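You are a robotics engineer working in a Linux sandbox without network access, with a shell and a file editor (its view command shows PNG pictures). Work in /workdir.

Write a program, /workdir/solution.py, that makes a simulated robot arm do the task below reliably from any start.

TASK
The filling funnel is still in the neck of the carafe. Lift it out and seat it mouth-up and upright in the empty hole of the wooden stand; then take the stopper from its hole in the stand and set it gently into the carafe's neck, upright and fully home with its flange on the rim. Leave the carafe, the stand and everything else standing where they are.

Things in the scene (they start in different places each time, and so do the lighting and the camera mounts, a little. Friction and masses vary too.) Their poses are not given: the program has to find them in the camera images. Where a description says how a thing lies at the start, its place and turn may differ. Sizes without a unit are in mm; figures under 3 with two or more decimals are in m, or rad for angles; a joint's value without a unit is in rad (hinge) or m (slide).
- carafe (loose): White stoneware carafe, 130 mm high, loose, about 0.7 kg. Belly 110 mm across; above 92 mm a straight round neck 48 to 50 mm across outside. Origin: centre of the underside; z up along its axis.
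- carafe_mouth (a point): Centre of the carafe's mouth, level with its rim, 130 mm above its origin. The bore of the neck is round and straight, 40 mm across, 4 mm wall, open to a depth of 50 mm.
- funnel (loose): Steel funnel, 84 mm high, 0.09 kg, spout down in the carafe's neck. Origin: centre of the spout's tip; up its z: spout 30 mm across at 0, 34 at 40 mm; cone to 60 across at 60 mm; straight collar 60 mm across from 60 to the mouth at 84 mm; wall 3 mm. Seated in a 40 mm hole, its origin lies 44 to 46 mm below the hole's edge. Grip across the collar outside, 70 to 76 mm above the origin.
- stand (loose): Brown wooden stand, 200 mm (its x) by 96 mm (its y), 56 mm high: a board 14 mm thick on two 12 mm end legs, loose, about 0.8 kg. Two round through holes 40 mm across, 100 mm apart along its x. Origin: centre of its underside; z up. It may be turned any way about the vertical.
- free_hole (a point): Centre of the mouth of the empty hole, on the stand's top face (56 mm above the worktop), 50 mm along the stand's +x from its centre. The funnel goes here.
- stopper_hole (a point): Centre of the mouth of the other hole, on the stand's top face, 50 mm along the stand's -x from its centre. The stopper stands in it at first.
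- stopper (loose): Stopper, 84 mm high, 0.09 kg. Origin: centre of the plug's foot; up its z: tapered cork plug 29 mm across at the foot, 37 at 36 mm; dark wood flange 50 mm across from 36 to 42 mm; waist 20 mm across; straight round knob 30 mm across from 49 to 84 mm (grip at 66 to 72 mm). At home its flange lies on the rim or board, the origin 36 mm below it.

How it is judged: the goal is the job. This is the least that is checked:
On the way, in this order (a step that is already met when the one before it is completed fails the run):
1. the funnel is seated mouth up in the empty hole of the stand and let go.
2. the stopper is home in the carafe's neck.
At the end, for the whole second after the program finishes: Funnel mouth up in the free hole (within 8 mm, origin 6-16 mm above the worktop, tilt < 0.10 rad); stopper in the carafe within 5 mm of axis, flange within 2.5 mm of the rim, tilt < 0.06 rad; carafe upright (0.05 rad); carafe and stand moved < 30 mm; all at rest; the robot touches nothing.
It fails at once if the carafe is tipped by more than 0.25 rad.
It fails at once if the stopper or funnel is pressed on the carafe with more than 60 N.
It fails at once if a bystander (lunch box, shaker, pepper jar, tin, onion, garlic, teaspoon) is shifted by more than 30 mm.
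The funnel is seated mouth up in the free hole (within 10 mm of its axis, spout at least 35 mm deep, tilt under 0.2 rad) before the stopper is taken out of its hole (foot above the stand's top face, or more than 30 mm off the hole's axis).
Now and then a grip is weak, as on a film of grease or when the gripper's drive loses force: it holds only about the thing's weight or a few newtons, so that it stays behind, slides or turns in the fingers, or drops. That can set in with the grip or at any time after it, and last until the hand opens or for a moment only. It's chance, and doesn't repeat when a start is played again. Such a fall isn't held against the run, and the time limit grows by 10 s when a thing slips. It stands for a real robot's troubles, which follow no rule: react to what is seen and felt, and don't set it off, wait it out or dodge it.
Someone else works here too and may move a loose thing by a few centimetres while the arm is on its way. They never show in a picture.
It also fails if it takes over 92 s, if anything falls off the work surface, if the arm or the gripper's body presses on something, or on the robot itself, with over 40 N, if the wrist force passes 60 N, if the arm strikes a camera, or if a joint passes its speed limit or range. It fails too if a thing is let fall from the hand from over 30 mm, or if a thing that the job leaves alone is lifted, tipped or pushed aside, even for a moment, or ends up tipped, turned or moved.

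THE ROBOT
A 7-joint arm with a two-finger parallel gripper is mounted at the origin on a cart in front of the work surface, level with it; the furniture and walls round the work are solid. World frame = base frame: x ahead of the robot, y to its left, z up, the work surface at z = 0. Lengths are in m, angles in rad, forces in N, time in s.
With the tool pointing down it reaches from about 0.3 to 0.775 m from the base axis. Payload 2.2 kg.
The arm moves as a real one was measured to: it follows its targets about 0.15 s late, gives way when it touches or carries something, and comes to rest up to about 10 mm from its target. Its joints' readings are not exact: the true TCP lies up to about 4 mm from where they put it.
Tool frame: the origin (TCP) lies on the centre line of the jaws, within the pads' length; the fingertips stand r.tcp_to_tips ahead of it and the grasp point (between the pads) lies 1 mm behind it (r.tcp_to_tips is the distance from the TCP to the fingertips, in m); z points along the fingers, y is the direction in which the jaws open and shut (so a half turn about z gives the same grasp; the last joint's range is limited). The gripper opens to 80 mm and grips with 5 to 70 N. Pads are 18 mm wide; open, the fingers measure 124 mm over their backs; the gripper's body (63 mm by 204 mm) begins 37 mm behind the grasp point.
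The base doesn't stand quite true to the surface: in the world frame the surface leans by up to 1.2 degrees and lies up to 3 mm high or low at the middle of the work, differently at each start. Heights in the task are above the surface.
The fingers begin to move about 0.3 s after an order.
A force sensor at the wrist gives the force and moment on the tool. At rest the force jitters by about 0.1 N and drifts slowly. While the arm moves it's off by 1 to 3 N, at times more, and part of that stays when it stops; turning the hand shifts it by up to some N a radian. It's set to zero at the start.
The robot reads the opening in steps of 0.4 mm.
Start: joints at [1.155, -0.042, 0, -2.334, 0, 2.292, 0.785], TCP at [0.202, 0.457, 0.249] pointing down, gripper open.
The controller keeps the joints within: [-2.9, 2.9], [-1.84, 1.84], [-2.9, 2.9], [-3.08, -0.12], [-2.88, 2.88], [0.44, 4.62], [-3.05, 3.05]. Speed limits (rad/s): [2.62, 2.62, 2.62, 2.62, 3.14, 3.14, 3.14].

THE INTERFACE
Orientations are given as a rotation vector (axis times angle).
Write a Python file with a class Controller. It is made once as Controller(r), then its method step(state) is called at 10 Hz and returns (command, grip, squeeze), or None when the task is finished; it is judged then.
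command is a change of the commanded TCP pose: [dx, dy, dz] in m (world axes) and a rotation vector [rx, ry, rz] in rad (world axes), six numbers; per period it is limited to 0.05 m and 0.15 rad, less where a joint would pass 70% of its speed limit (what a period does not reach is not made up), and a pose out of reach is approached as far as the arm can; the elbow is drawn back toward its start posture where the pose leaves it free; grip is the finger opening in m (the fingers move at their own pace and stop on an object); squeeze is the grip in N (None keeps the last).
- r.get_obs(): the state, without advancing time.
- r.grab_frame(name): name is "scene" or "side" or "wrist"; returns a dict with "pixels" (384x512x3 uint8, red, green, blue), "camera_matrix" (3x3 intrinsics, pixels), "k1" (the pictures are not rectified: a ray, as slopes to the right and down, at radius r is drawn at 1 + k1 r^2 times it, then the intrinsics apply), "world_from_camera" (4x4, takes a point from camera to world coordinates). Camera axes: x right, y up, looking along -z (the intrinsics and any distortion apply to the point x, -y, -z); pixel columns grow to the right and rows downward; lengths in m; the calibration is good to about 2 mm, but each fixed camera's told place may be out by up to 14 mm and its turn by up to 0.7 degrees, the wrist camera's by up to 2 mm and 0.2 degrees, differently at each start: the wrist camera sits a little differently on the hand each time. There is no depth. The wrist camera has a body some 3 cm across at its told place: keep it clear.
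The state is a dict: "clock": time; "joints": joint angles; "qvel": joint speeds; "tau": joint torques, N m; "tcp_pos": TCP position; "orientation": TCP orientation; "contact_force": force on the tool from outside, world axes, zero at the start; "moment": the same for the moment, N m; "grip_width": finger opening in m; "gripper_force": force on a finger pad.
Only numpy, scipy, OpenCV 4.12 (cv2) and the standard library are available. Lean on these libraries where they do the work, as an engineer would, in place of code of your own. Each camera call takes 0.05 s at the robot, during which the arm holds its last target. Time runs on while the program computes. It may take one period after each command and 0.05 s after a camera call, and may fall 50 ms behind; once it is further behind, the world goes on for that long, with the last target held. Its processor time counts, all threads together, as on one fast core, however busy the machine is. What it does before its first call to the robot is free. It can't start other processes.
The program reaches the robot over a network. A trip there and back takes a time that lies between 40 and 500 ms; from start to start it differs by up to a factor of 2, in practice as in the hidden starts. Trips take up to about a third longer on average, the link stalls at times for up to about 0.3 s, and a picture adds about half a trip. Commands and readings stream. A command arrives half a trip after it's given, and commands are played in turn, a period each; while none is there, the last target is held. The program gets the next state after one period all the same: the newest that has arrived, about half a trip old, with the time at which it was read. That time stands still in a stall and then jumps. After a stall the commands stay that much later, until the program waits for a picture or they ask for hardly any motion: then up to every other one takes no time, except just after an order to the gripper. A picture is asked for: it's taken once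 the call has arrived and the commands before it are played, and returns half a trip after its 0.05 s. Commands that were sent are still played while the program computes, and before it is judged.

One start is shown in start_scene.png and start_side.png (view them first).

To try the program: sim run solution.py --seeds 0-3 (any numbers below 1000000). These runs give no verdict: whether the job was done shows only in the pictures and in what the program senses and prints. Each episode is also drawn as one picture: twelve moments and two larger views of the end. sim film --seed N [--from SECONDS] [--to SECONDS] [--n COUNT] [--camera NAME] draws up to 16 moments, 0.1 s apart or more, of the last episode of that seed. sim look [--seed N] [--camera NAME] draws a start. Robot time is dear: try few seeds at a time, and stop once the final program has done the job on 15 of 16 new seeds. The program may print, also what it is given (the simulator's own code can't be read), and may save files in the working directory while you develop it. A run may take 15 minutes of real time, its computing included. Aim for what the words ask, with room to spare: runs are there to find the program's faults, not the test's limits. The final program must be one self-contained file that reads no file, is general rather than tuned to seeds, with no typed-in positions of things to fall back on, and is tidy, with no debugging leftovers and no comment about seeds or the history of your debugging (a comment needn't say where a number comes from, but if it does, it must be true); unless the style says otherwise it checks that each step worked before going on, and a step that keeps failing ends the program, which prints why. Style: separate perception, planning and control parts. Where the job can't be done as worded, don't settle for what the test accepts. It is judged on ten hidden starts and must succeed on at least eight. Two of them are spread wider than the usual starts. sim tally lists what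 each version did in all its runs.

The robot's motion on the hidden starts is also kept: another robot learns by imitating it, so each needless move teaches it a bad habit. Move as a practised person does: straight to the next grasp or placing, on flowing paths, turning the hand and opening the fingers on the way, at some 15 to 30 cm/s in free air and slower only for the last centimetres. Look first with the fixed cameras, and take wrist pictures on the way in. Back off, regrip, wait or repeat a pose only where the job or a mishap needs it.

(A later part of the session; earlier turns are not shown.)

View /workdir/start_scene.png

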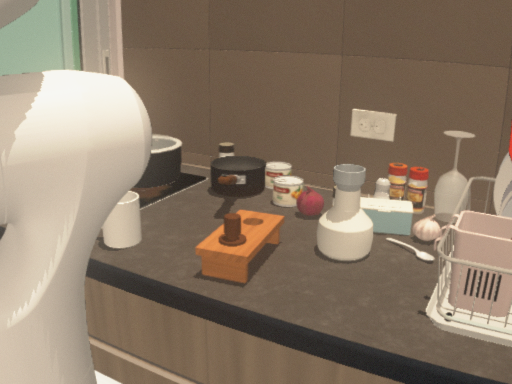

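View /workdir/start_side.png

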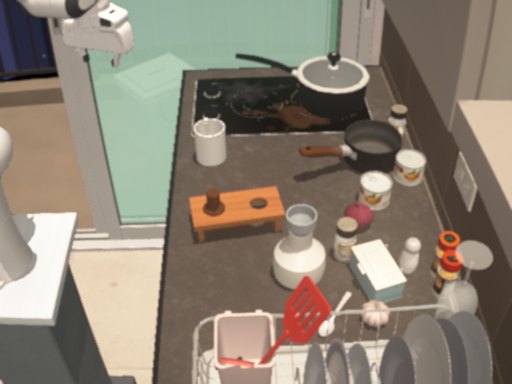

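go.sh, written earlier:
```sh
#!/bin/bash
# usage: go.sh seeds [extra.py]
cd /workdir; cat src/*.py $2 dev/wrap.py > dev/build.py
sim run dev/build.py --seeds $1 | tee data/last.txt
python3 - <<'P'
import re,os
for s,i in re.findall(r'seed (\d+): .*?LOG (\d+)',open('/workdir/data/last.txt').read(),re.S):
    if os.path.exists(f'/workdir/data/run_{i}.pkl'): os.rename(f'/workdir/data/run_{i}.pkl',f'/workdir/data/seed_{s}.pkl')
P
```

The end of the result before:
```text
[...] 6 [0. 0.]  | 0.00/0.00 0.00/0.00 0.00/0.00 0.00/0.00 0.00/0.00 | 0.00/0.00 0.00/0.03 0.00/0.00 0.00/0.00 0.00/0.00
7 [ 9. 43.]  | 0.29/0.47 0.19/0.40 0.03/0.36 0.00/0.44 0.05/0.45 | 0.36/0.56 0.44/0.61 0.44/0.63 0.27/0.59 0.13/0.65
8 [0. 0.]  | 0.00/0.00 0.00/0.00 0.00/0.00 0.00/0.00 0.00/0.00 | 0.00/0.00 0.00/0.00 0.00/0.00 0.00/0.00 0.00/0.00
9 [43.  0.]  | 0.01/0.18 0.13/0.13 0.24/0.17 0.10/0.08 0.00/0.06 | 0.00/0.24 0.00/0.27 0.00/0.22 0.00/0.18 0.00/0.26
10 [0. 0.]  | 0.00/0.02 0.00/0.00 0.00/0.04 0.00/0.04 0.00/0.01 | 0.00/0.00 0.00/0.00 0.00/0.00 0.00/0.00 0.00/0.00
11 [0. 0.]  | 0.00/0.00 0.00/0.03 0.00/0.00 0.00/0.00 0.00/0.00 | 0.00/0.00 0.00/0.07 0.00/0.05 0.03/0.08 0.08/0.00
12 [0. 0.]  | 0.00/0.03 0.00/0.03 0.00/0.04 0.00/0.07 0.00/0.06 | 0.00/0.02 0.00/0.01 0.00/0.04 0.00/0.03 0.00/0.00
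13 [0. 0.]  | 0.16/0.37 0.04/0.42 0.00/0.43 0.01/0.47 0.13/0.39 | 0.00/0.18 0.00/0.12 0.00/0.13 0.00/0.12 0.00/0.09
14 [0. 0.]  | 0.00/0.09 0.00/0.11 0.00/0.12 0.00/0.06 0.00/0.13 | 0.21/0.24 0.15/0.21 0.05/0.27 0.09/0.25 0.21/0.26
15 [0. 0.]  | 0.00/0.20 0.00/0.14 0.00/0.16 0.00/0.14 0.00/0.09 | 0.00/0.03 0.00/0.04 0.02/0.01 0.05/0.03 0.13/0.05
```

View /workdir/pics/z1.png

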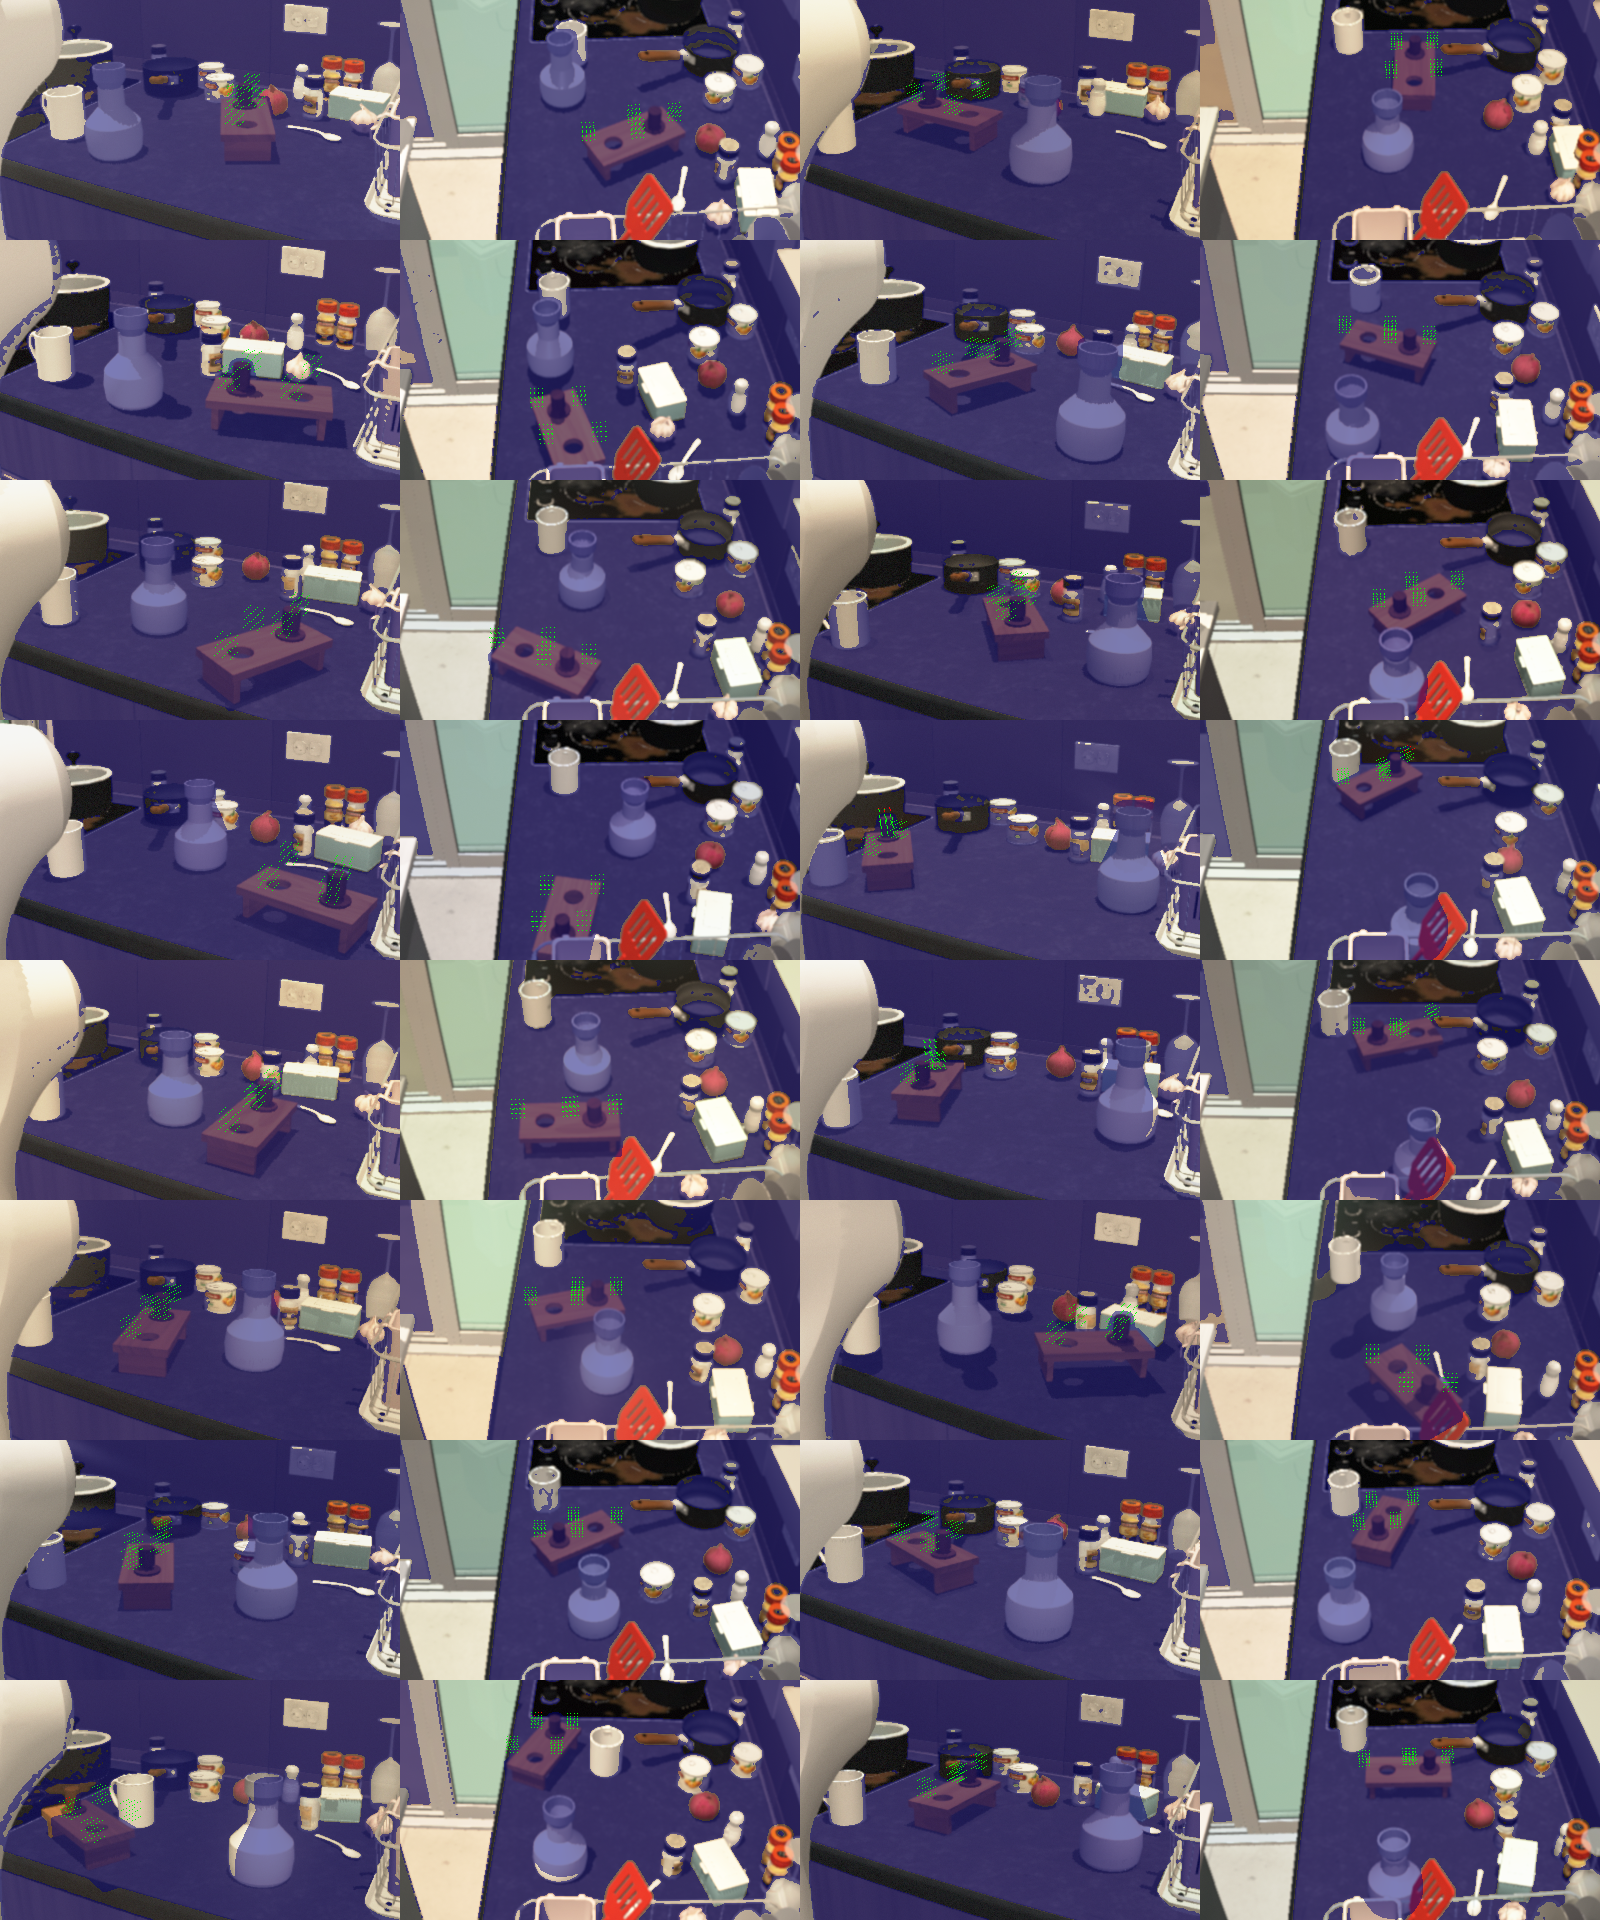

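```bash
cd /workdir; python3 - <<'E'
# ---------- geometry
s=open('src/a_geom.py').read()
s=s.replace('''    def edges(self, eye):
        """Points, tangents''','''    def distance(self, points):
        """Roughly how far the points are outside the solid, its hollows counted as filled."""
        outer = self.section[1:self.section[:, 1].argmax() + 1]
        radius = np.interp(points[:, 2], outer[:, 1], outer[:, 0])
        return np.maximum(np.hypot(points[:, 0], points[:, 1]) - radius,
                          np.abs(points[:, 2] - self.height / 2) - self.height / 2)

    def edges(self, eye):
        """Points, tangents''')
s=s.replace('''    def edges(self, eye):
        rim, outward''','''    def distance(self, points):
        return (np.abs(points) - [*self.HALF, self.TOP]).max(1)

    def edges(self, eye):
        rim, outward''')
a=s.index('# Poses of the two loose'); b=s.index('def placed')
s=s[:a]+'''# Poses of the two loose parts when seated, in the frame of what holds them.
FUNNEL_IN_CARAFE = pose((0, 0, CARAFE.height - 45 * MM))
FUNNEL_IN_STAND = pose((Board.HOLE_X, 0, Board.TOP - 45 * MM))
STOPPER_IN_CARAFE = pose((0, 0, CARAFE.height - 36 * MM))
STOPPER_IN_STAND = pose((-Board.HOLE_X, 0, Board.TOP - 36 * MM))

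# A model is a list of (shape, pose in the model's frame).
CARAFE_WITH_FUNNEL = [(CARAFE, pose()), (FUNNEL, FUNNEL_IN_CARAFE)]
STAND_WITH_STOPPER = [(BOARD, pose()), (STOPPER, STOPPER_IN_STAND)]


@dataclass(eq=False)
class Part:
    """A thing to be moved, and how to handle it."""

    name: str
    shape: Lathe
    origin: tuple       # (shape that holds it at first, its pose there)
    home: tuple         # the same for where it has to go
    depth: float        # how deep it sits in a hole
    grip_height: float
    width: float        # across the grip
    opening: float      # of the fingers on the way in
    slopes: tuple       # of its axis when it lies on its side


THE_FUNNEL = Part("funnel", FUNNEL, (CARAFE, FUNNEL_IN_CARAFE), (BOARD, FUNNEL_IN_STAND),
                  45 * MM, 72 * MM, 60 * MM, 80 * MM, (0.245,))
THE_STOPPER = Part("stopper", STOPPER, (BOARD, STOPPER_IN_STAND), (CARAFE, STOPPER_IN_CARAFE),
                   36 * MM, 67 * MM, 30 * MM, 54 * MM, (0.0, 0.27, -0.23))
PARTS = (THE_FUNNEL, THE_STOPPER)


'''+s[b:]
s=s.replace("from itertools","from dataclasses import dataclass\nfrom itertools")
open('src/a_geom.py','w').write(s)

# ---------- perception
s=open('src/b_perc.py').read()
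s=s.replace('''        self._directions = None

''','''
''').replace('''    def shows(self''','''    def ray(self, pixel):
        slope = cv2.undistortPoints(np.array([[pixel]], float), self.matrix, np.array([self.k1, 0, 0, 0]))
        return self.axes @ np.r_[slope.ravel(), 1]

    def shows(self''')
a=s.index('    def directions'); b=s.index('    def nearest_edges')
s=s[:a]+'''    @cached_property
    def tones(self):
        return cv2.transform(cv2.log(cv2.GaussianBlur(self.rgb, (0, 0), 1.0) + 12), self.CHANNELS)

    @cached_property
    def directions(self):
        """Edge direction at every pixel as a double-angle vector, fading out where there is no edge."""
        dx, dy = (cv2.Sobel(self.tones, -1, *order, scale=0.125) for order in ((1, 0), (0, 1)))
        xx, yy, xy = (cv2.transform(m, np.ones((1, 3))) for m in (dx * dx, dy * dy, dx * dy))
        total = xx + yy + 0.009 ** 2
        return cv2.GaussianBlur(cv2.merge([(xx - yy) / total, 2 * xy / total]), (0, 0), 1.0)

'''+s[b:]
s=s.replace("picture.directions()","picture.directions")
open('src/b_perc.py','w').write(s)
s=open('src/a_geom.py').read().replace("from itertools","from functools import cached_property\nfrom itertools");open('src/a_geom.py','w').write(s)

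s=open('src/c_find.py').read()
a=s.index('RESTING ='); b=s.index('def best_of')
s=s[:a]+'''# How far a pose may be from its guess (three shifts, three turns):
RESTING = np.array([5 * MM, 5 * MM, 4 * MM, 0.008, 0.008, 0.05])       # a thing on the worktop
SLIDING = np.array([5 * MM, 5 * MM, 0.1 * MM, 0.001, 0.001, 0.05])     # the same, its height known
SEATED = np.array([2 * MM, 2 * MM, 1 * MM, 0.02, 0.02, 0])             # a part in a hole
LOOSE = np.array([5 * MM, 5 * MM, 3 * MM, 0.08, 0.08, 0.08])           # a part anywhere else
SURE, SEEN = 0.72, 0.55  # support at which a fit needs no rival, and at which it is believed at all


'''+s[b:]
s=s.replace("sigma=RESTING, depth=9 * MM):","sigma=RESTING):").replace("np.linspace(-depth, depth, 9)","sigma[2] * np.linspace(-2.4, 2.4, 9)")
s=s.replace('''    distance = np.linalg.norm(guess[:3, 3] + model[-1][1][:3, 3] - picture.eye)
    step = 3 * distance / picture.focal
''','''    shape, offset = model[-1]
    step = 3 * np.linalg.norm(carry(guess @ offset, shape.centre) - picture.eye) / picture.focal
''').replace('''    shape, offset = model[-1]
    sight =''','''    sight =''')
a=s.index('def relocate'); b=s.index('def locate_held')
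s=s[:a]+'''def relocate(picture, model, guess, screens, sigma):
    """Pose of the carafe or stand expected at the guess; looks further afield in case it has been moved."""
    searches = [(24 * MM, (0.0,)), (80 * MM, (0.0,))]
    if model[0][0] is BOARD:
        searches.append((80 * MM, np.linspace(-0.45, 0.45, 12)))
    best = Fit(guess, 0.0)
    for span, turns in searches:
        best = best_of([best, locate(picture, model, guess, span, turns, screens, sigma)])
        if best.support > SURE:
            break
    return best


def locate_part(picture, shape, guess, screens, sigma, span=0.0):
    """Pose of a funnel or stopper within span of the guess."""
    pivot = pose(shape.centre)
    model, start = [(shape, inverse(pivot))], guess @ pivot
    if span:
        fit = locate(picture, model, start, span, screens=screens, sigma=sigma)
    else:
        fit = refine(picture, model, start, sigma, screens)
    return Fit(fit.pose @ inverse(pivot), fit.support)


'''+s[b:]
open('src/c_find.py','w').write(s)
E
cat > src/d_clutter.py <<'E'

def silhouette(picture, bodies, margin=2):
    """Mask of the pixels within margin of the convex hulls of the placed bodies."""
    mask = np.zeros(picture.rgb.shape[:2], np.uint8)
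    for shape, T in bodies:
        pixels = np.clip(picture.project(carry(T, shape.skin)), -2000, 2000).round().astype(np.int32)
        cv2.fillConvexPoly(mask, cv2.convexHull(pixels), 1)
    return cv2.dilate(mask, np.ones((2 * margin + 1,) * 2, np.uint8)) > 0


def tone_at(picture, points):
    pixels = picture.project(points)
    return np.median(sample(picture.tones, pixels[None, picture.shows(pixels)])[0], axis=0)


def likeness(picture, tone):
    """How closely each pixel has the given colour, in light or in shade (0..1)."""
    offset = picture.tones - tone.astype(np.float32)
    allowed = 0.045 + 0.17 * np.linalg.norm(tone[1:])
    return np.exp(-(offset[..., 1] ** 2 + offset[..., 2] ** 2) / (2 * allowed ** 2) - (offset[..., 0] / 0.2) ** 4)


def resting_pose(shape, place, slope, heading):
    """Pose of a shape resting with its middle above place, its axis rising by slope toward heading."""
    T = pose(turn=heading * UP) @ pose(turn=(0, np.pi / 2 - slope, 0))
    return pose(place - np.r_[carry(T, shape.centre)[:2], carry(T, shape.skin)[:, 2].min()]) @ T


def search_fallen(picture, part, tone, stand, screens):
    """Look for a part on the worktop or the stand: patches of its colour, tried in every resting pose."""
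    shape, alike = part.shape, likeness(picture, tone)
    patch = 0.014 * picture.focal / picture.eye[2]
    blobs = cv2.GaussianBlur(alike * ~silhouette(picture, [body for body in screens if body[0] is not BOARD], 0),
                             (0, 0), patch)
    blobs -= 0.7 * cv2.GaussianBlur(blobs, (0, 0), 3 * patch)
    places = []
    for row, column in peaks(blobs, 14, 2 * int(2 * patch) + 1):
        ray = picture.ray((column, row))
        for level in (Board.TOP, 0):
            place = picture.eye + ray * (stand[2, 3] + level + shape.radius - picture.eye[2]) / ray[2] - shape.radius * UP
            supported = level == 0 or BOARD.distance(carry(inverse(stand), [place]))[0] < 10 * MM
            if supported and 0.3 < np.hypot(*place[:2]) < 0.85:
                places.append(place)
    shifts = level_shifts(28 * MM, 3 * picture.eye[2] / picture.focal)
    attitudes = [(np.pi / 2, 0), (-np.pi / 2, 0), *product(part.slopes[:1], np.linspace(0, 2 * np.pi, 30, endpoint=False))]
    best = Fit(pose(), 0.0)
    for place in places[:6]:
        tries = [(match(picture, [(shape, pose())], resting_pose(shape, place, *attitude), shifts, screens), attitude)
                 for attitude in attitudes]
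        for rough, (slope, heading) in sorted(tries, key=lambda pair: -pair[0].support)[:3]:
            under = np.r_[carry(rough.pose, shape.centre)[:2], place[2]]
            for slope in part.slopes if slope in part.slopes else (slope,):
                fit = locate_part(picture, shape, resting_pose(shape, under, slope, heading), screens, LOOSE, 8 * MM)
                colour = alike[silhouette(picture, [(shape, fit.pose)], 0)].mean() if fit.support else 0
                best = best_of([best, Fit(fit.pose, fit.support * ramp(colour, 0.1, 0.3))])
        if best.support > SURE:
            break
    return best


class Clutter:
    """Where unknown things may stand: a point is free if some picture shows bare worktop behind it.

    Each picture is tied to the stand as it shows it, which takes out the cameras' placing errors.
    """

    def __init__(self):
        self.views = []

    def add(self, picture, stand, known, screens=()):
        """known are the bodies accounted for elsewhere; nothing is learnt behind the screens."""
        covered, screened = silhouette(picture, known), silhouette(picture, screens)
        pixels = picture.project(carry(stand, level_shifts(0.25, 0.015)))
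        columns, rows = pixels[picture.shows(pixels)].astype(int).T
        around = picture.tones[rows, columns][~(covered | screened)[rows, columns]]
        if len(around) > 20:
            offset = picture.tones - np.median(around, axis=0)
            shade = offset[..., 0] / Picture.CHANNELS[0].sum()
            bare = (np.hypot(offset[..., 1], offset[..., 2]) < 0.075) & (shade > -0.85) & (shade < 0.42)
            self.views.append((picture, cv2.blur(np.float32((bare | covered) & ~screened), (3, 3)), stand))

    def doubt(self, points, stand):
        """For each point, 0 if it is seen to be free and 1 if something may be there."""
        local = carry(inverse(stand), points)
        free = [sample(mask, picture.project(carry(T, local))[None])[0] for picture, mask, T in self.views]
        return 1 - np.max([np.zeros(len(points)), *free], axis=0)


class Scene:
    """What is known of the things, kept up to date from pictures."""

    def __init__(self, pictures):
        carafe, stand = survey_carafe(pictures), survey_stand(pictures)
        self.support = min(carafe.support, stand.support)
        self.poses = {CARAFE: carafe.pose, BOARD: stand.pose}
        self.measured = set()  # holders that the wrist camera has located
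        self.sockets = {part: part.origin for part in PARTS}  # the hole each part is in, or None
        self.parts = {part: self.seat(part.origin) for part in PARTS}  # pose of each part, None if unknown
        self.tones = {}
        self.clutter = Clutter()
        for picture in pictures:
            shown = locate(picture, STAND_WITH_STOPPER, stand.pose, 24 * MM).pose
            self.clutter.add(picture, shown, placed(self.bodies(), shown @ inverse(stand.pose)))

    def seat(self, socket):
        return self.poses[socket[0]] @ socket[1]

    def bodies(self, but=()):
        known = [*self.poses.items(), *((part.shape, T) for part, T in self.parts.items() if T is not None)]
        return [body for body in known if body[0] not in but]

    def put(self, part, socket=None, T=None):
        self.sockets[part] = socket
        self.parts[part] = self.seat(socket) if T is None and socket else T

    def is_home(self, part):
        return self.sockets[part] is part.home

    def is_seated(self, part, socket, T):
        """Whether a part at pose T is down in the socket."""
        local = inverse(self.seat(socket)) @ T
        middle = carry(local, part.depth * UP) - part.depth * UP
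        return np.hypot(*middle[:2]) < 4.5 * MM and abs(middle[2]) < 3.5 * MM and tilt(local) < 0.08

    def doubt(self, points):
        return self.clutter.doubt(points, self.poses[BOARD])

    def note_clutter(self, picture, screens):
        self.clutter.add(picture, self.poses[BOARD], self.bodies(), screens)

    def see_holder(self, picture, holder, screens):
        """Locate the carafe or the stand with what sits in it; returns whether it was seen."""
        inside = [part for part, socket in self.sockets.items() if socket and socket[0] is holder]
        model = [(holder, pose()), *((part.shape, self.sockets[part][1]) for part in inside)]
        others = [*screens, *self.bodies(but=[shape for shape, _ in model])]
        fit = relocate(picture, model, self.poses[holder], others, SLIDING if holder in self.measured else RESTING)
        if fit.support < SEEN:
            return False
        self.poses[holder] = fit.pose
        self.measured.add(holder)
        for part in inside:
            self.put(part, self.sockets[part])
        return True

    def see_part(self, picture, part, screens):
        """Confirm and refine a part's pose, or else forget it; returns whether it was seen."""
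        socket, others = self.sockets[part], [*screens, *self.bodies(but=[part.shape])]
        fit = Fit(None, 0.0)
        if socket:
            fit = locate_part(picture, part.shape, self.parts[part], others, SEATED)
        if fit.support < SURE:
            fit = best_of([fit, locate_part(picture, part.shape, self.parts[part], others, LOOSE, 30 * MM)])
        if not self._accept(part, fit):
            return False
        if part not in self.tones:
            self.tones[part] = tone_at(picture, carry(fit.pose, level_shifts(10 * MM, 2 * MM) + part.grip_height * UP))
        return True

    def find_part(self, picture, part, screens):
        """Look everywhere for a part; returns whether it was found."""
        others = [*screens, *self.bodies(but=[part.shape])]
        sockets = [(holder, pose(np.r_[offset[:2, 3], height - part.depth])) for holder, offset, height in
                   [(CARAFE, pose(), CARAFE.height), (BOARD, FUNNEL_IN_STAND, Board.TOP), (BOARD, STOPPER_IN_STAND, Board.TOP)]]
        fit = best_of(locate_part(picture, part.shape, self.seat(socket), others, LOOSE, 6 * MM) for socket in sockets)
        if fit.support < SURE:
            fit = best_of([fit, search_fallen(picture, part, self.tones[part], self.poses[BOARD], others)])
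        return self._accept(part, fit)

    def _accept(self, part, fit):
        if fit.support < SEEN:
            self.put(part)
            return False
        seated_in = [socket for socket in (part.origin, part.home) if self.is_seated(part, socket, fit.pose)]
        self.put(part, seated_in[0] if seated_in else None, fit.pose)
        return True

E
python3 - <<'E'
s=open('/workdir/src/e_plan.py').read()
s=s.replace('''GRASP_POINT = pose((0, 0, -1 * MM))

''','''TOUCH_SPEED = 0.016     # m/s over the last millimetres to a seat
CARRY_HEIGHT = 0.235    # of the TCP, at which a carried part passes over everything
LOOKOUT_HEIGHT = 0.31
GRASP_POINT = pose((0, 0, -1 * MM))
UPRIGHT = 0.5           # rad; a part tilted by less is taken from straight above

# Per joint: link length, link offset, link twist in quarter turns.
LINKS = [(0, 0.333, 0), (0, 0, -1), (0, 0.316, 1), (0.0825, 0, 1), (-0.0825, 0.384, -1), (0, 0, 1), (0.088, 0, 1)]
LINK_POSES = [pose((length, 0, 0), (twist * np.pi / 2, 0, 0)) @ pose(offset * UP) for length, offset, twist in LINKS]
TOOL = pose((0, 0, 0.2096), (0, 0, -np.pi / 4))
JOINT_RANGE = np.array([(-2.9, 2.9), (-1.84, 1.84), (-2.9, 2.9), (-3.08, -0.12), (-2.88, 2.88), (0.44, 4.62), (-3.05, 3.05)])
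JOINT_SPEED = np.array([2.62] * 4 + [3.14] * 3)
ELBOW_PULL = 0.066 * np.array([0, 0, 1, 0, 1, 0, 0])  # per period, toward the start posture


def kinematics(joints):
    """Tool pose and Jacobian."""
    T, frames = np.eye(4), []
    for link, angle in zip(LINK_POSES, joints):
        T = T @ link @ pose(turn=angle * UP)
        frames.append(T)
    T, frames = T @ TOOL, np.array(frames)
    axes = frames[:, :3, 2]
    return T, np.c_[np.cross(axes, T[:3, 3] - frames[:, :3, 3]), axes].T


def track(joints, target):
    """The joints, and the Jacobian, after one period of following the target."""
    joints = joints * (1 - ELBOW_PULL)
    for _ in range(2):
        T, J = kinematics(joints)
        joints = joints + J.T @ np.linalg.solve(J @ J.T + 1e-4 * np.eye(6), difference(target, T))
    return joints, J


def joints_after(joints, path):
    """The joints at the end of a path, or None if it strains their range, speed or reach."""
    for target in path:
        last, joints = joints, track(joints, target)[0]
        margin = np.minimum(joints - JOINT_RANGE[:, 0], JOINT_RANGE[:, 1] - joints)
        if margin.min() < 0.12 or joints[3] > -0.7 or (np.abs(joints - last) > 0.55 * JOINT_SPEED * PERIOD).any():
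            return None
    return joints

''')
a=s.index('def plan_transit')
s=s[:a]+'''def plan_transit(start, goal, clear, cruise, steep=0.0, end_speed=LOOK_SPEED):
    """Straight up to height clear, in one arc across at height cruise, and straight down from height steep."""
    a, b = start[:3, 3], goal[:3, 3]
    across = np.linalg.norm((b - a)[:2])
    turn = np.linalg.norm(hand_angles(goal) - hand_angles(start))
    if across < 25 * MM and turn < 0.3:
        clear = cruise = steep = 0.0
    clear, steep = max(clear, a[2]), max(steep, b[2])
    top = max(cruise, clear + 2 * MM, steep)
    cut = min(across / 2, 0.09)
    points = rounded([a, np.r_[a[:2], top], np.r_[b[:2], top], b], [(top - clear, cut), (cut, top - steep)])
    leaving = (np.linalg.norm(points[:, :2] - a[:2], axis=1) < MM) & (points[:, 2] < clear)
    turning = ~leaving & ((points[:, 2] >= steep) | (np.linalg.norm(points[:, :2] - b[:2], axis=1) > MM))
    return schedule(start, goal, points, np.where(leaving, NEAR_SPEED, FREE_SPEED), turning, (0, end_speed))


def plan_descent(start, goal, entry, entry_speed, feeling=0.0):
    """Swing onto the vertical through the goal above height entry, then straight down.

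    The last stretch, of length feeling, is taken at touching speed.
    """
    a, b = start[:3, 3], goal[:3, 3]
    across = np.linalg.norm((b - a)[:2])
    lined_up = min(max(entry + 14 * MM, a[2] - 2.5 * across - 10 * MM), a[2] - MM)
    corner = np.r_[b[:2], (a[2] + lined_up) / 2]
    points = rounded([a, corner, b], [(np.linalg.norm(corner - a), corner[2] - lined_up)])
    limits = np.where(points[:, 2] > entry, NEAR_SPEED, entry_speed)
    limits = np.minimum(limits, TOUCH_SPEED + 4.5 * np.maximum(0, points[:, 2] - b[2] - feeling))
    return schedule(start, goal, points, limits, points[:, 2] >= min(entry, lined_up), (LOOK_SPEED, 0))


def finger_probes(opening):
    """Points in and just behind the fingers, in the tool frame."""
    return np.array([(x, side * (opening / 2 + back), z) for side in (-1, 1) for x in (-0.01, 0, 0.01)
                     for back, z in product((0.004, 0.011, 0.018, 0.025), (0.006, -0.008, -0.022))])


# Points on the gripper's body, the wrist camera and the wrist, in the tool frame.
BODY_PROBES = np.array([*product((-0.032, 0.032), np.linspace(-0.102, 0.102, 11), (-0.038, -0.09)),
                        *product((0.055, 0.08, 0.097), (-0.017, 0.017), (-0.067, -0.1)),
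                        *product((-0.045, 0.045), (-0.045, 0.045), (-0.14, -0.2))])


def crowding(hand, opening, scene, ignored=()):
    """Cost of the hand's nearness, at this pose, to the worktop, the known bodies and the clutter."""
    fingers, body = carry(hand, finger_probes(opening)), carry(hand, BODY_PROBES)
    cost = 3 * ramp(body[:, 2].min() - scene.poses[BOARD][2, 3], 20 * MM, 0)
    for shape, T in scene.bodies(but=ignored):
        back = inverse(T)
        cost += 3 * ramp(shape.distance(carry(back, body)).min(), 22 * MM, -5 * MM)
        cost += 2 * ramp(shape.distance(carry(back, fingers)).min(), 0, -20 * MM)
    lowness = 1.5 + 6 * ramp(body[:, 2], 0.11, 0.06)
    return cost + 4 * scene.doubt(fingers).mean() + (lowness * scene.doubt(body)).mean()


def yaw_cost(hand, present):
    """Cost of leaving the usual yaw and of turning from the present pose."""
    yaw = hand_angles(hand)[0]
    return 0.3 * abs(yaw - USUAL_YAW) + 0.1 * abs(yaw - hand_angles(present)[0])


def grasp_pose(part, T, yaw, lean):
    """Tool pose for taking a part at pose T; across a lying part the yaw is squared to its axis."""
    if tilt(T) > UPRIGHT:
        heading = np.arctan2(T[1, 2], T[0, 2])
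        yaw = heading + np.pi * (np.cos(yaw - heading) < 0)
    return hand_pose(carry(T, part.grip_height * UP), yaw, lean) @ inverse(GRASP_POINT)


def grasp_choices(part, scene, present):
    """Ways to take the part, as (yaw, lean), best first.

    A lying part is taken with the hand leaning over its top end, so that less lean is needed to seat it.
    """
    T = scene.parts[part]
    if scene.sockets[part] and scene.sockets[part][0] is CARAFE:
        return [(USUAL_YAW, 0.0)]
    if tilt(T) < UPRIGHT:
        choices = [(yaw, 0.0) for yaw in USUAL_YAW + np.linspace(-1.2, 1.2, 17)]
    else:
        heading = np.arctan2(T[1, 2], T[0, 2])
        choices = [choice for lean in np.linspace(0, 1.0, 9) for choice in ((heading, lean), (heading + np.pi, -lean))]

    def cost(choice):
        hand = grasp_pose(part, T, *choice)
        lean_left = abs(tilt(T) - abs(choice[1]))
        return (crowding(hand, part.opening, scene, [part.shape]) + yaw_cost(hand, present) * (tilt(T) < UPRIGHT)
                + 0.8 * choice[1] ** 2 + lean_left ** 2 + 5 * ramp(lean_left, 1.15, 1.5))

    return sorted(choices, key=cost)


def seating_pose(held, seat, yaw):
    """Tool pose, with the camera toward yaw, that puts the held part upright at its seat."""
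    hand = hand_pose((0, 0, 0), yaw, np.arctan2(-held[0, 2], -held[2, 2]))
    hand = nudge(hand, np.r_[0, 0, 0, np.cross((hand @ held)[:3, 2], seat[:3, 2])])
    return pose(seat[:3, 3] - (hand @ held)[:3, 3]) @ hand


def seating_choices(part, held, scene, present, shunned):
    """Yaws at which to seat the held part, best first; those near the shunned ones come last."""
    seat = scene.seat(part.home)
    leaning = np.pi - tilt(held) > 0.3
    if part.home[0] is CARAFE and not leaning:
        return [USUAL_YAW]

    def cost(yaw):
        hand = seating_pose(held, seat, yaw)
        return (crowding(hand, part.width + 10 * MM, scene) + yaw_cost(hand, present) * (0.5 if leaning else 1)
                + sum(ramp(abs(yaw - bad), 0.7, 0.2) for bad in shunned))

    return sorted(USUAL_YAW + (np.linspace(-np.pi, np.pi, 24, endpoint=False) if leaning else np.linspace(-1.2, 1.2, 17)), key=cost)


def look_pose(goal, height):
    """Where to take the picture before going down to the goal: above it, and drawn back if the part is in the way."""
    yaw, lean, _ = hand_angles(goal)
    back = 0.13 * np.sin(max(0, -lean - 0.1))
    return pose((-back * np.cos(yaw), -back * np.sin(yaw), height + 0.4 * back)) @ goal


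def lookouts(place, scene):
    """Hand poses from which to look for a part last seen at the place."""
    middle = (scene.poses[CARAFE] + scene.poses[BOARD])[:3, 3] / 2
    spots = [(place + middle) / 2, middle + [0, 0.2, 0], middle + [0, -0.12, 0]]
    return [hand_pose((*spot[:2], LOOKOUT_HEIGHT), USUAL_YAW) for spot in spots]

'''
open('/workdir/src/e_plan.py','w').write(s)

s=open('/workdir/src/f_ctrl.py').read()
a=s.index('    # Per joint'); b=s.index('    JOINT_STIFFNESS')
s=s[:a]+s[b:]
s=s.replace("    ELBOW_PULL = 0.066 * np.array([0, 0, 1, 0, 1, 0, 0])\n","")
a=s.index('    def kinematics'); b=s.index('    def lead')
s=s[:a]+s[b:]
a=s.index('        joints = self.joints * (1'); b=s.index('        change, self.joints')
s=s[:a]+"        joints, J = track(self.joints, reference)\n"+s[b:]
s=s.replace('''    def descend(self''','''    def grips_firmly(self):
        return self.state["gripper_force"] > 0.4 * self.squeeze

    def descend(self''').replace('''self.state["gripper_force"] > 0.5 * self.squeeze
                             or self.width < width - 6 * MM, 0.5)
        return self.holds(width)''','''self.grips_firmly() or self.width < width - 6 * MM, 0.5)
        return self.holds(width) and self.grips_firmly()''').replace("whether they came to rest on something that wide","whether they have a firm grip on something that wide")
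s=s.replace('''        gripped = self.width
        self.opening = opening
        yield from self.wait(lambda: self.width > min(gripped + 1.5 * MM, opening - 2 * MM), 1.5)
''','''        self.opening = opening = min(width + 12 * MM, 80 * MM)
        yield from self.wait(lambda: self.width > min(width + 1.5 * MM, opening - 2 * MM), 1.5)
''').replace("def let_go(self, opening)","def let_go(self, width)").replace('"""Open the fingers and wait until they are off the part."""','"""Open the fingers and wait until they are off a part that wide."""')
s=s.replace('''        picture = self.take("wrist", self.mount_error)
        return picture, picture.pose @ inverse(self.mount @ pose((self.mount_error, 0, 0)))''','''        """A wrist picture, the hand's pose in it, and the bodies of the hand that screen the view."""
        picture = self.take("wrist", self.mount_error)
        hand = picture.pose @ inverse(self.mount @ pose((self.mount_error, 0, 0)))
        return picture, hand, placed(hand_model(self.arm.width), hand)''')
open('/workdir/src/f_ctrl.py','w').write(s)
E
cat > src/g_task.py <<'E'

# ---------------------------------------------------------------------- task

class GiveUp(Exception):
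    """A step keeps failing; the message says which."""


class Controller:
    """Runs the job as a script of generators, each of which yields once per period."""

    ATTEMPTS = 5

    def __init__(self, robot):
        self.arm = Arm(robot.get_obs())
        self.cameras = Cameras(robot, self.arm)
        self.scene = None
        self.clear = 0.0  # height to rise to before moving sideways
        self.last_seen = None
        self.script = self.run()

    def step(self, state):
        self.arm.read(state)
        try:
            next(self.script)
        except StopIteration:
            return None
        except GiveUp as reason:
            print(f"Stopped: {reason}.")
            return None
        return self.arm.command()

    def report(self, message):
        print(f"{self.arm.state['clock']:5.1f} s: {message}")

    def run(self):
        self.survey()
        attempts = dict.fromkeys(PARTS, 0)
        while (part := next((part for part in PARTS if not self.scene.is_home(part)), None)):
            if self.scene.parts[part] is None:
                yield from self.search(part)
                continue
            attempts[part] += 1
            if attempts[part] > self.ATTEMPTS:
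                raise GiveUp(f"the {part.name} is not seated after {self.ATTEMPTS} attempts")
            held = yield from self.pick(part)
            if held is not None and (yield from self.place(part, held)) and self.scene.is_home(THE_STOPPER):
                yield from self.withdraw(part)
        self.report("done: the funnel is in the stand and the stopper is in the carafe")

    def survey(self):
        for _ in range(3):
            self.scene = Scene(self.cameras.fixed())
            if self.scene.support > 0.35:
                return
        raise GiveUp("the fixed cameras do not show both the carafe and the stand")

    def first_reachable(self, options, what):
        """The first of the (choice, path, goal) options that the arm can follow all the way."""
        for choice, path, goal in options:
            if joints_after(self.arm.drag.joints, path + plan_descent(path[-1], goal, goal[2, 3], FREE_SPEED)) is not None:
                return choice, path
        raise GiveUp(f"the arm cannot reach {what}")

    def travel(self, path, opening):
        """Follow a path with the hand empty, setting the fingers once they are clear."""
        for reference in path:
            if reference[2, 3] >= self.clear:
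                self.arm.opening = opening
            self.arm.move_to(reference)
            yield
        self.arm.opening, self.clear = opening, 0.0

    def pick(self, part):
        """Take the part from where it is; returns its pose in the tool frame, or None."""
        arm, scene = self.arm, self.scene
        socket, expected = scene.sockets[part], scene.parts[part]
        self.last_seen = expected[:3, 3]

        def options():
            for choice in grasp_choices(part, scene, arm.reference):
                grasp = grasp_pose(part, expected, *choice)
                hover = raised(grasp, 0.06 if socket else 0.09)
                low_hop = socket is STOPPER_IN_PLACE and arm.reference[2, 3] < 0.12
                cruise = hover[2, 3] + 5 * MM if low_hop else CARRY_HEIGHT + 0.01
                yield choice, plan_transit(arm.reference, hover, self.clear, cruise, 0.0 if socket else 0.17), grasp

        choice, path = self.first_reachable(options(), f"the {part.name}")
        yield from self.travel(path, part.opening)

        picture, _, screens = self.cameras.wrist()
        if socket:
            scene.see_holder(picture, socket[0], screens)
        if not scene.see_part(picture, part, screens):
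            self.report(f"the {part.name} is not where it was")
            return None
        if socket is THE_STOPPER.origin and not (scene.see_part(picture, THE_FUNNEL, screens) and scene.is_home(THE_FUNNEL)):
            self.report("the funnel is not seen to be seated")
            return None
        found = scene.parts[part]
        if not socket and (np.linalg.norm(found[:3, 2] - expected[:3, 2]) > 0.25 or scene.is_home(part)):
            return None

        grasp = grasp_pose(part, found, *choice)
        self.clear = grasp[2, 3] + 40 * MM
        if (yield from arm.descend(plan_descent(arm.reference, grasp, grasp[2, 3] + 25 * MM, NEAR_SPEED))) != "arrived":
            self.report(f"the hand met something on its way to the {part.name}")
            return None
        if not (yield from arm.close_on(part.width)):
            self.report(f"no firm grip on the {part.name}")
            yield from arm.let_go(part.width)
            return None
        held = inverse(arm.hand) @ found
        held[1, 3] -= carry(held, part.grip_height * UP)[1]  # the fingers centre it
        return held

    def place(self, part, held):
        """Carry the held part to its home and seat it; returns whether it was let go there."""
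        arm, scene = self.arm, self.scene
        grasp, taken_from = arm.reference, (scene.sockets[part], scene.parts[part])
        scene.put(part)
        self.clear = max(grasp[2, 3] + part.depth + 5 * MM, 0.16)

        def lost():
            return not arm.holds(part.width)

        def over_origin():
            return np.linalg.norm((arm.reference - grasp)[:2, 3]) < 3 * MM

        def options(shunned):
            for yaw in seating_choices(part, held, scene, arm.reference, shunned):
                goal = seating_pose(held, scene.seat(part.home), yaw)
                yield yaw, plan_transit(arm.reference, look_pose(goal, part.depth + 42 * MM), self.clear, CARRY_HEIGHT), goal

        shunned = []
        for _ in range(self.ATTEMPTS):
            yaw, path = self.first_reachable(options(shunned), f"the {part.name}'s seat")
            if not (yield from arm.follow(path, lambda: lost() or (over_origin() and not arm.grips_firmly()))):
                if not lost():
                    self.report(f"the grip on the {part.name} is weak; putting it back")
                    yield from self.lower(part, grasp, lost)
                elif over_origin() or np.linalg.norm((arm.hand - grasp)[:2, 3]) < 5 * MM:
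                    self.report(f"the {part.name} stayed behind")
                else:
                    break
                yield from self.release(part)
                scene.put(part, *taken_from)
                return False

            picture, hand, screens = self.cameras.wrist()
            fit = locate_held(picture, part.shape, hand, arm.width, held)
            if lost():
                break
            held = fit.pose if fit.support > SEEN else held
            screens.append((part.shape, hand @ held))
            if not scene.see_holder(picture, part.home[0], screens) and part.home[0] not in scene.measured:
                self.report(f"the {part.name}'s seat is not in sight")
                scene.see_holder(self.cameras.wrist()[0], part.home[0], screens)
            if part.home[0] is BOARD:
                scene.note_clutter(picture, screens)
            goal = seating_pose(held, scene.seat(part.home), yaw)
            offset = difference(arm.reference, goal)
            self.clear = goal[2, 3] + part.depth + 20 * MM
            if np.linalg.norm(offset[3:]) > 0.15 or offset[2] < part.depth + 18 * MM:
                self.report(f"the {part.name} has shifted in the fingers")
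                continue

            outcome = yield from self.lower(part, goal, lost)
            if outcome == "stopped":
                break
            if outcome == "blocked":
                picture, hand, _ = self.cameras.wrist()
                fit = locate_held(picture, part.shape, hand, arm.width, held)
                held = fit.pose if fit.support > SEEN else held
                if not scene.is_seated(part, part.home, hand @ held):
                    self.report(f"the {part.name} does not go in")
                    shunned += [yaw] * int(arm.hand[2, 3] < goal[2, 3] + part.depth - 10 * MM)
                    continue
            yield from self.release(part)
            scene.put(part, part.home)
            return True
        else:
            raise GiveUp(f"the {part.name} does not go into its hole")
        self.report(f"the {part.name} has dropped")
        self.last_seen = arm.hand[:3, 3]
        yield from self.release(part)
        return False

    def lower(self, part, goal, lost):
        """Lower the held part until it is felt to sit, which should be with the hand at the goal."""
        height = goal[2, 3]
        path = plan_descent(self.arm.reference, raised(goal, -4 * MM), height + part.depth + 3 * MM, HOLE_SPEED, 6 * MM)
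        return (yield from self.arm.descend(path, lost, height + 5 * MM))

    def release(self, part):
        self.clear = self.arm.reference[2, 3] + 28 * MM
        yield from self.arm.let_go(part.width)

    def withdraw(self, part):
        """Lift the hand away and check that the part sits as it should."""
        arm, scene = self.arm, self.scene
        yield from self.travel(plan_transit(arm.reference, raised(arm.reference, 0.06), self.clear, 0.0, end_speed=0.0), arm.opening)
        picture, _, screens = self.cameras.wrist()
        scene.see_holder(picture, part.home[0], screens)
        if not (scene.see_part(picture, part, screens) and scene.is_home(part)):
            self.report(f"the {part.name} is not seen to be seated")

    def search(self, part):
        """Look over the worktop from above for a part that is missing."""
        arm, scene = self.arm, self.scene
        scene.clutter = Clutter()
        for lookout in lookouts(self.last_seen, scene):
            yield from self.travel(plan_transit(arm.reference, lookout, self.clear, CARRY_HEIGHT, end_speed=0.0), 0.08)
            picture, _, screens = self.cameras.wrist()
            for holder in (BOARD, CARAFE):
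                scene.see_holder(picture, holder, screens)
            found = scene.find_part(picture, part, screens)
            scene.note_clutter(picture, screens)
            if found:
                return
        raise GiveUp(f"the {part.name} is nowhere to be seen")
E
sed -i 's/socket is STOPPER_IN_PLACE/socket is THE_STOPPER.origin/' src/g_task.py
cat >> dev/wrap.py <<'E'
_A=[None]
def _trace(name):
    f=globals()[name]
    def g(*a,**k):
        r=f(*a,**k);ref=a[4] if name=='locate_held' else a[2]
        if name=='search_fallen':ref=r.pose
        if not _A[0]: print('      %-13s %.2f %s d %s ax %s'%(name,r.support,(r.pose[:3,3]*1e3).round(),((r.pose-ref)[:3,3]*1e3).round(1),r.pose[:3,2].round(2)))
        return r
    def h(*a,**k):
        if name!='search_fallen':return g(*a,**k)
        _A[0]=1;r=f(*a,**k);_A[0]=None;print('      fallen %.2f'%r.support,(r.pose[:3,3]*1e3).round(),r.pose[:3,2].round(2));return r
    globals()[name]=h
for _n in ('relocate','locate_part','locate_held','search_fallen'):_trace(_n)
_d=Arm.descend
def _descend(s,path,*a,**k):
    ex=[];g=_d(s,path,*a,**k);F=0
    while True:
        try: next(g)
        except StopIteration as e:
            print('%5.1f descend'%s.state['clock'],e.value,'end',((s.hand-path[-1])[:3,3]*1e3).round(1),'worst in last 35mm %.1f'%max(ex+[0]),'F',s.force.round(1),'yaw/lean',hand_angles(path[-1])[:2].round(2));return e.value
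        d=(s.hand-path[-1])[:3,3]*1e3
        if d[2]<35:ex.append(np.hypot(*d[:2]))
        yield
Arm.descend=_descend
E
cat > dev/f.sh <<'E'
grep -v -e LOG -e printed -e drawn
E
dev/go.sh 4,5,9,11 | sh dev/f.sh
```

```text
seed 4: stopped at 0.77 s: the program stopped with an error, or used up its computing time (0.77 s)
  peaks (forces smoothed over 0.04 s; joint_speed as a share of its limit): {'wrist_N': 0.03, 'joint_speed': 0.0}
    Traceback (most recent call last):
      File "/workdir/dev/build.py", line 1383, in step
        s._log.append((st,s.arm.reference,s.arm.trim.copy(),s.arm.opening,_t.process_time()-t,s.arm.rising))
                                                                                              ^^^^^^^^^^^^
    AttributeError: 'Arm' object has no attribute 'rising'
seed 5: stopped at 0.75 s: the program stopped with an error, or used up its computing time (0.75 s)
  peaks (forces smoothed over 0.04 s; joint_speed as a share of its limit): {'wrist_N': 0.04, 'joint_speed': 0.0}
    Traceback (most recent call last):
      File "/workdir/dev/build.py", line 1383, in step
        s._log.append((st,s.arm.reference,s.arm.trim.copy(),s.arm.opening,_t.process_time()-t,s.arm.rising))
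                                                                                              ^^^^^^^^^^^^
    AttributeError: 'Arm' object has no attribute 'rising'
seed 9: stopped at 0.53 s: the program stopped with an error, or used up its computing time (0.53 s)
  peaks (forces smoothed over 0.04 s; joint_speed as a share of its limit): {'wrist_N': 0.03, 'joint_speed': 0.0}
    Traceback (most recent call last):
      File "/workdir/dev/build.py", line 1383, in step
        s._log.append((st,s.arm.reference,s.arm.trim.copy(),s.arm.opening,_t.process_time()-t,s.arm.rising))
                                                                                              ^^^^^^^^^^^^
    AttributeError: 'Arm' object has no attribute 'rising'
seed 11: stopped at 0.59 s: the program stopped with an error, or used up its computing time (0.59 s)
  peaks (forces smoothed over 0.04 s; joint_speed as a share of its limit): {'wrist_N': 0.06, 'joint_speed': 0.0}
    Traceback (most recent call last):
      File "/workdir/dev/build.py", line 1383, in step
        s._log.append((st,s.arm.reference,s.arm.trim.copy(),s.arm.opening,_t.process_time()-t,s.arm.rising))
                                                                                              ^^^^^^^^^^^^
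    AttributeError: 'Arm' object has no attribute 'rising'
4 run
```

```bash
cd /workdir; sed -i 's/s.arm.rising/s.arm.sent/' dev/wrap.py; wc -l src/*; dev/go.sh 4,5,9,11 | sh dev/f.sh
```

```text
  246 src/a_geom.py
  141 src/b_perc.py
  171 src/c_find.py
  176 src/d_clutter.py
  228 src/e_plan.py
  183 src/f_ctrl.py
  220 src/g_task.py
 1365 total
seed 4: ran (20.59 s, 0.47 s of it while the program computed)
  peaks (forces smoothed over 0.04 s; joint_speed as a share of its limit): {'wrist_N': 7.92, 'joint_speed': 0.28}
          relocate      0.93 [571. 147.   1.] d [ 7.  -7.9  0.7] ax [0.01 0.01 1.  ]
          locate_part   0.94 [572. 148.  86.] d [-0.1  0.3  0.3] ax [0.01 0.01 1.  ]
      4.9 descend arrived end [-1.2  0.7 -3.7] worst in last 35mm 2.9 F [ 0.4 -0.3  0. ] yaw/lean [1.57 0.  ]
          locate_held   0.87 [-1. -2. 68.] d [ 0.3 -0.4 -1.4] ax [ 0.01  0.02 -1.  ]
          relocate      0.82 [495. -98.   3.] d [ 6.9 -5.4  3. ] ax [0. 0. 1.]
      9.9 descend touched end [0.2 0.2 4.2] worst in last 35mm 0.6 F [-2.1 -0.9  4. ] yaw/lean [ 1.87 -0.01]
          relocate      0.73 [494. -98.   3.] d [-1.3 -0.2  0.2] ax [0. 0. 1.]
          locate_part   0.97 [ 538. -122.   23.] d [0.2 0.3 0.1] ax [ 0.01 -0.    1.  ]
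          locate_part   0.91 [450. -74.  14.] d [-0.2  0.3 -0.2] ax [-0.  0.  1.]
     12.9 descend arrived end [-1.   0.2 -0.3] worst in last 35mm 1.3 F [ 0.4 -0.4  0. ] yaw/lean [1.57 0.  ]
          locate_held   0.83 [-1. -1. 64.] d [-0.4 -0.1 -1.1] ax [ 0.    0.01 -1.  ]
          relocate      0.75 [571. 147.   1.] d [-0.   0.2  0.2] ax [0.01 0.01 1.  ]
     17.6 descend touched end [-0.5  0.1  6.2] worst in last 35mm 1.7 F [-0.  -0.3  3.1] yaw/lean [1.57 0.  ]
          relocate      0.80 [571. 147.   1.] d [-0.3 -0.7  0.2] ax [0.01 0.01 1.  ]
          locate_part   0.94 [571. 148.  96.] d [-0.5  0.6  0.7] ax [ 0.01 -0.    1.  ]
     19.2 s: done: the funnel is in the stand and the stopper is in the carafe
seed 5: ran (19.84 s, 0.64 s of it while the program computed)
  peaks (forces smoothed over 0.04 s; joint_speed as a share of its limit): {'wrist_N': 6.53, 'joint_speed': 0.3}
          relocate      0.90 [ 579. -148.   -6.] d [ 8.2 -3.4 -6.4] ax [-0.   -0.01  1.  ]
          locate_part   0.90 [ 579. -149.   78.] d [ 0.  -0.3 -0.1] ax [-0.   -0.01  1.  ]
      5.4 descend arrived end [-1.   0.4  3.5] worst in last 35mm 2.2 F [-0.7  0.1 -0.8] yaw/lean [1.57 0.  ]
          locate_held   0.89 [ 2. -0. 67.] d [ 0.5 -0.5 -2.1] ax [-0.02  0.   -1.  ]
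          relocate      0.85 [631.  75.  -1.] d [ 9.1 -3.8 -0.9] ax [0. 0. 1.]
     10.1 descend touched end [-0.5 -0.4  4.5] worst in last 35mm 1.2 F [-1.9 -0.5  1.5] yaw/lean [1.42 0.02]
          relocate      0.87 [630.  75.  -1.] d [-0.6  0.3  0.2] ax [0. 0. 1.]
          locate_part   0.93 [590.  46.  19.] d [-0.   0.1 -0.1] ax [-0. -0.  1.]
          locate_part   0.95 [672. 104.  10.] d [ 0.8  0.  -0.5] ax [-0.01  0.    1.  ]
     12.9 descend arrived end [-0.8 -1.2  1.3] worst in last 35mm 2.8 F [ 0.  -0.  -0.2] yaw/lean [1.57 0.  ]
          locate_held   0.81 [ 1. -0. 65.] d [ 0.2 -0.1  0.4] ax [-0.01 -0.   -1.  ]
          relocate      0.86 [ 579. -148.   -6.] d [-0.1 -0.2  0.2] ax [-0.   -0.01  1.  ]
     17.0 descend touched end [-1.   1.3  6. ] worst in last 35mm 1.6 F [-1.1  0.   1.8] yaw/lean [ 1.57 -0.  ]
          relocate      0.87 [ 579. -148.   -6.] d [-0.4  0.4  0.2] ax [-0.   -0.01  1.  ]
          locate_part   0.96 [ 578. -148.   88.] d [-0.1  0.5  0.1] ax [-0.   -0.02  1.  ]
     18.4 s: done: the funnel is in the stand and the stopper is in the carafe
seed 9: ran (21.36 s, 0.45 s of it while the program computed)
  peaks (forces smoothed over 0.04 s; joint_speed as a share of its limit): {'wrist_N': 8.18, 'joint_speed': 0.31}
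          relocate      0.88 [ 646. -160.   -0.] d [ 7.9 -8.4 -0.1] ax [0.01 0.01 1.  ]
          locate_part   0.86 [ 647. -160.   85.] d [ 0.1 -0.4  0.2] ax [0.01 0.01 1.  ]
      5.2 descend arrived end [-0.3  0.8 -3.3] worst in last 35mm 2.3 F [-0.2  0.2  0.1] yaw/lean [1.57 0.  ]
          locate_held   0.87 [ 0. -1. 69.] d [ 1.3 -0.4 -2. ] ax [ 0.    0.01 -1.  ]
          relocate      0.95 [610. 235.  -0.] d [13.6 -6.6 -0.1] ax [0.01 0.01 1.  ]
     10.5 descend touched end [ 0.8 -0.2  3.4] worst in last 35mm 0.8 F [-0.5  0.9  1.3] yaw/lean [ 2.62 -0.01]
          relocate      0.82 [609. 235.  -0.] d [-1.2 -0.6 -0.2] ax [0.01 0.01 1.  ]
          locate_part   0.94 [561. 220.  20.] d [-0.2  0.6  0.3] ax [ 0.01 -0.    1.  ]
          locate_part   0.94 [658. 250.   9.] d [ 1.2  0.  -0.9] ax [-0.  0.  1.]
     13.7 descend arrived end [-1.  -0.4  0.7] worst in last 35mm 2.6 F [ 0.3  0.4 -0.3] yaw/lean [1.57 0.  ]
          locate_held   0.91 [ 1. -1. 65.] d [-0.4 -0.3 -0. ] ax [-0.01  0.01 -1.  ]
          relocate      0.94 [ 646. -160.    0.] d [-0.1 -0.7  0.2] ax [0.01 0.01 1.  ]
     18.5 descend touched end [-0.8  0.4  6.2] worst in last 35mm 1.7 F [ 0.5 -0.5  2.3] yaw/lean [1.57 0.02]
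          relocate      0.69 [ 645. -161.    0.] d [-0.6 -0.5  0.2] ax [0.01 0.01 1.  ]
          locate_part   0.83 [ 646. -160.   95.] d [-0.3  0.2  0.6] ax [0.01 0.   1.  ]
     19.9 s: done: the funnel is in the stand and the stopper is in the carafe
seed 11: ran (19.94 s, 1.0 s of it while the program computed)
  peaks (forces smoothed over 0.04 s; joint_speed as a share of its limit): {'wrist_N': 6.27, 'joint_speed': 0.3}
          relocate      0.90 [584. 171.  -5.] d [  5.9 -12.2  -4.6] ax [-0.01  0.01  1.  ]
          locate_part   0.91 [583. 172.  80.] d [-0.3  0.   0. ] ax [-0.01  0.01  1.  ]
      4.7 descend arrived end [-0.9  0.5 -3.6] worst in last 35mm 1.5 F [-0.1 -0.1 -0. ] yaw/lean [1.57 0.  ]
          locate_held   0.88 [ 0. -0. 67.] d [ 1.5 -0.3 -2.1] ax [ 0. -0. -1.]
          relocate      0.80 [614. -84.  -1.] d [ 3.  -9.2 -1.5] ax [-0.  0.  1.]
      9.4 descend touched end [-0.7  0.7  3.8] worst in last 35mm 1.0 F [-1.4  0.5  1.7] yaw/lean [ 1.57 -0.  ]
          relocate      0.65 [614. -85.  -1.] d [ 0.  -1.2  0.2] ax [-0.  0.  1.]
          locate_part   0.74 [ 643. -126.   19.] d [ 0.5  0.5 -0. ] ax [-0.01  0.    1.  ]
          locate_part   0.61 [585. -43.   9.] d [-0.7  0.7 -0.6] ax [-0.01  0.01  1.  ]
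          locate_part   0.69 [585. -44.   8.] d [-0.7  0.4 -1.3] ax [-0.01  0.01  1.  ]
     12.5 descend arrived end [ 0.  -1.1  3.7] worst in last 35mm 2.4 F [-0.2 -0.6  0.3] yaw/lean [1.57 0.  ]
          locate_held   0.85 [ 1.  0. 63.] d [ 1.4 -0.2 -1.5] ax [ 0.   -0.01 -1.  ]
          relocate      0.82 [585. 174.  -4.] d [0.2 3.3 0.2] ax [-0.01  0.01  1.  ]
     17.1 descend touched end [-0.6 -0.5  6. ] worst in last 35mm 1.8 F [-2.8 -2.2  7.1] yaw/lean [1.57 0.01]
          relocate      0.70 [585. 172.  -4.] d [ 0.7 -2.1  0.2] ax [-0.01  0.01  1.  ]
          locate_part   0.80 [584. 174.  91.] d [-0.5  1.1  1.1] ax [-0.02 -0.    1.  ]
     18.5 s: done: the funnel is in the stand and the stopper is in the carafe
4 run
```

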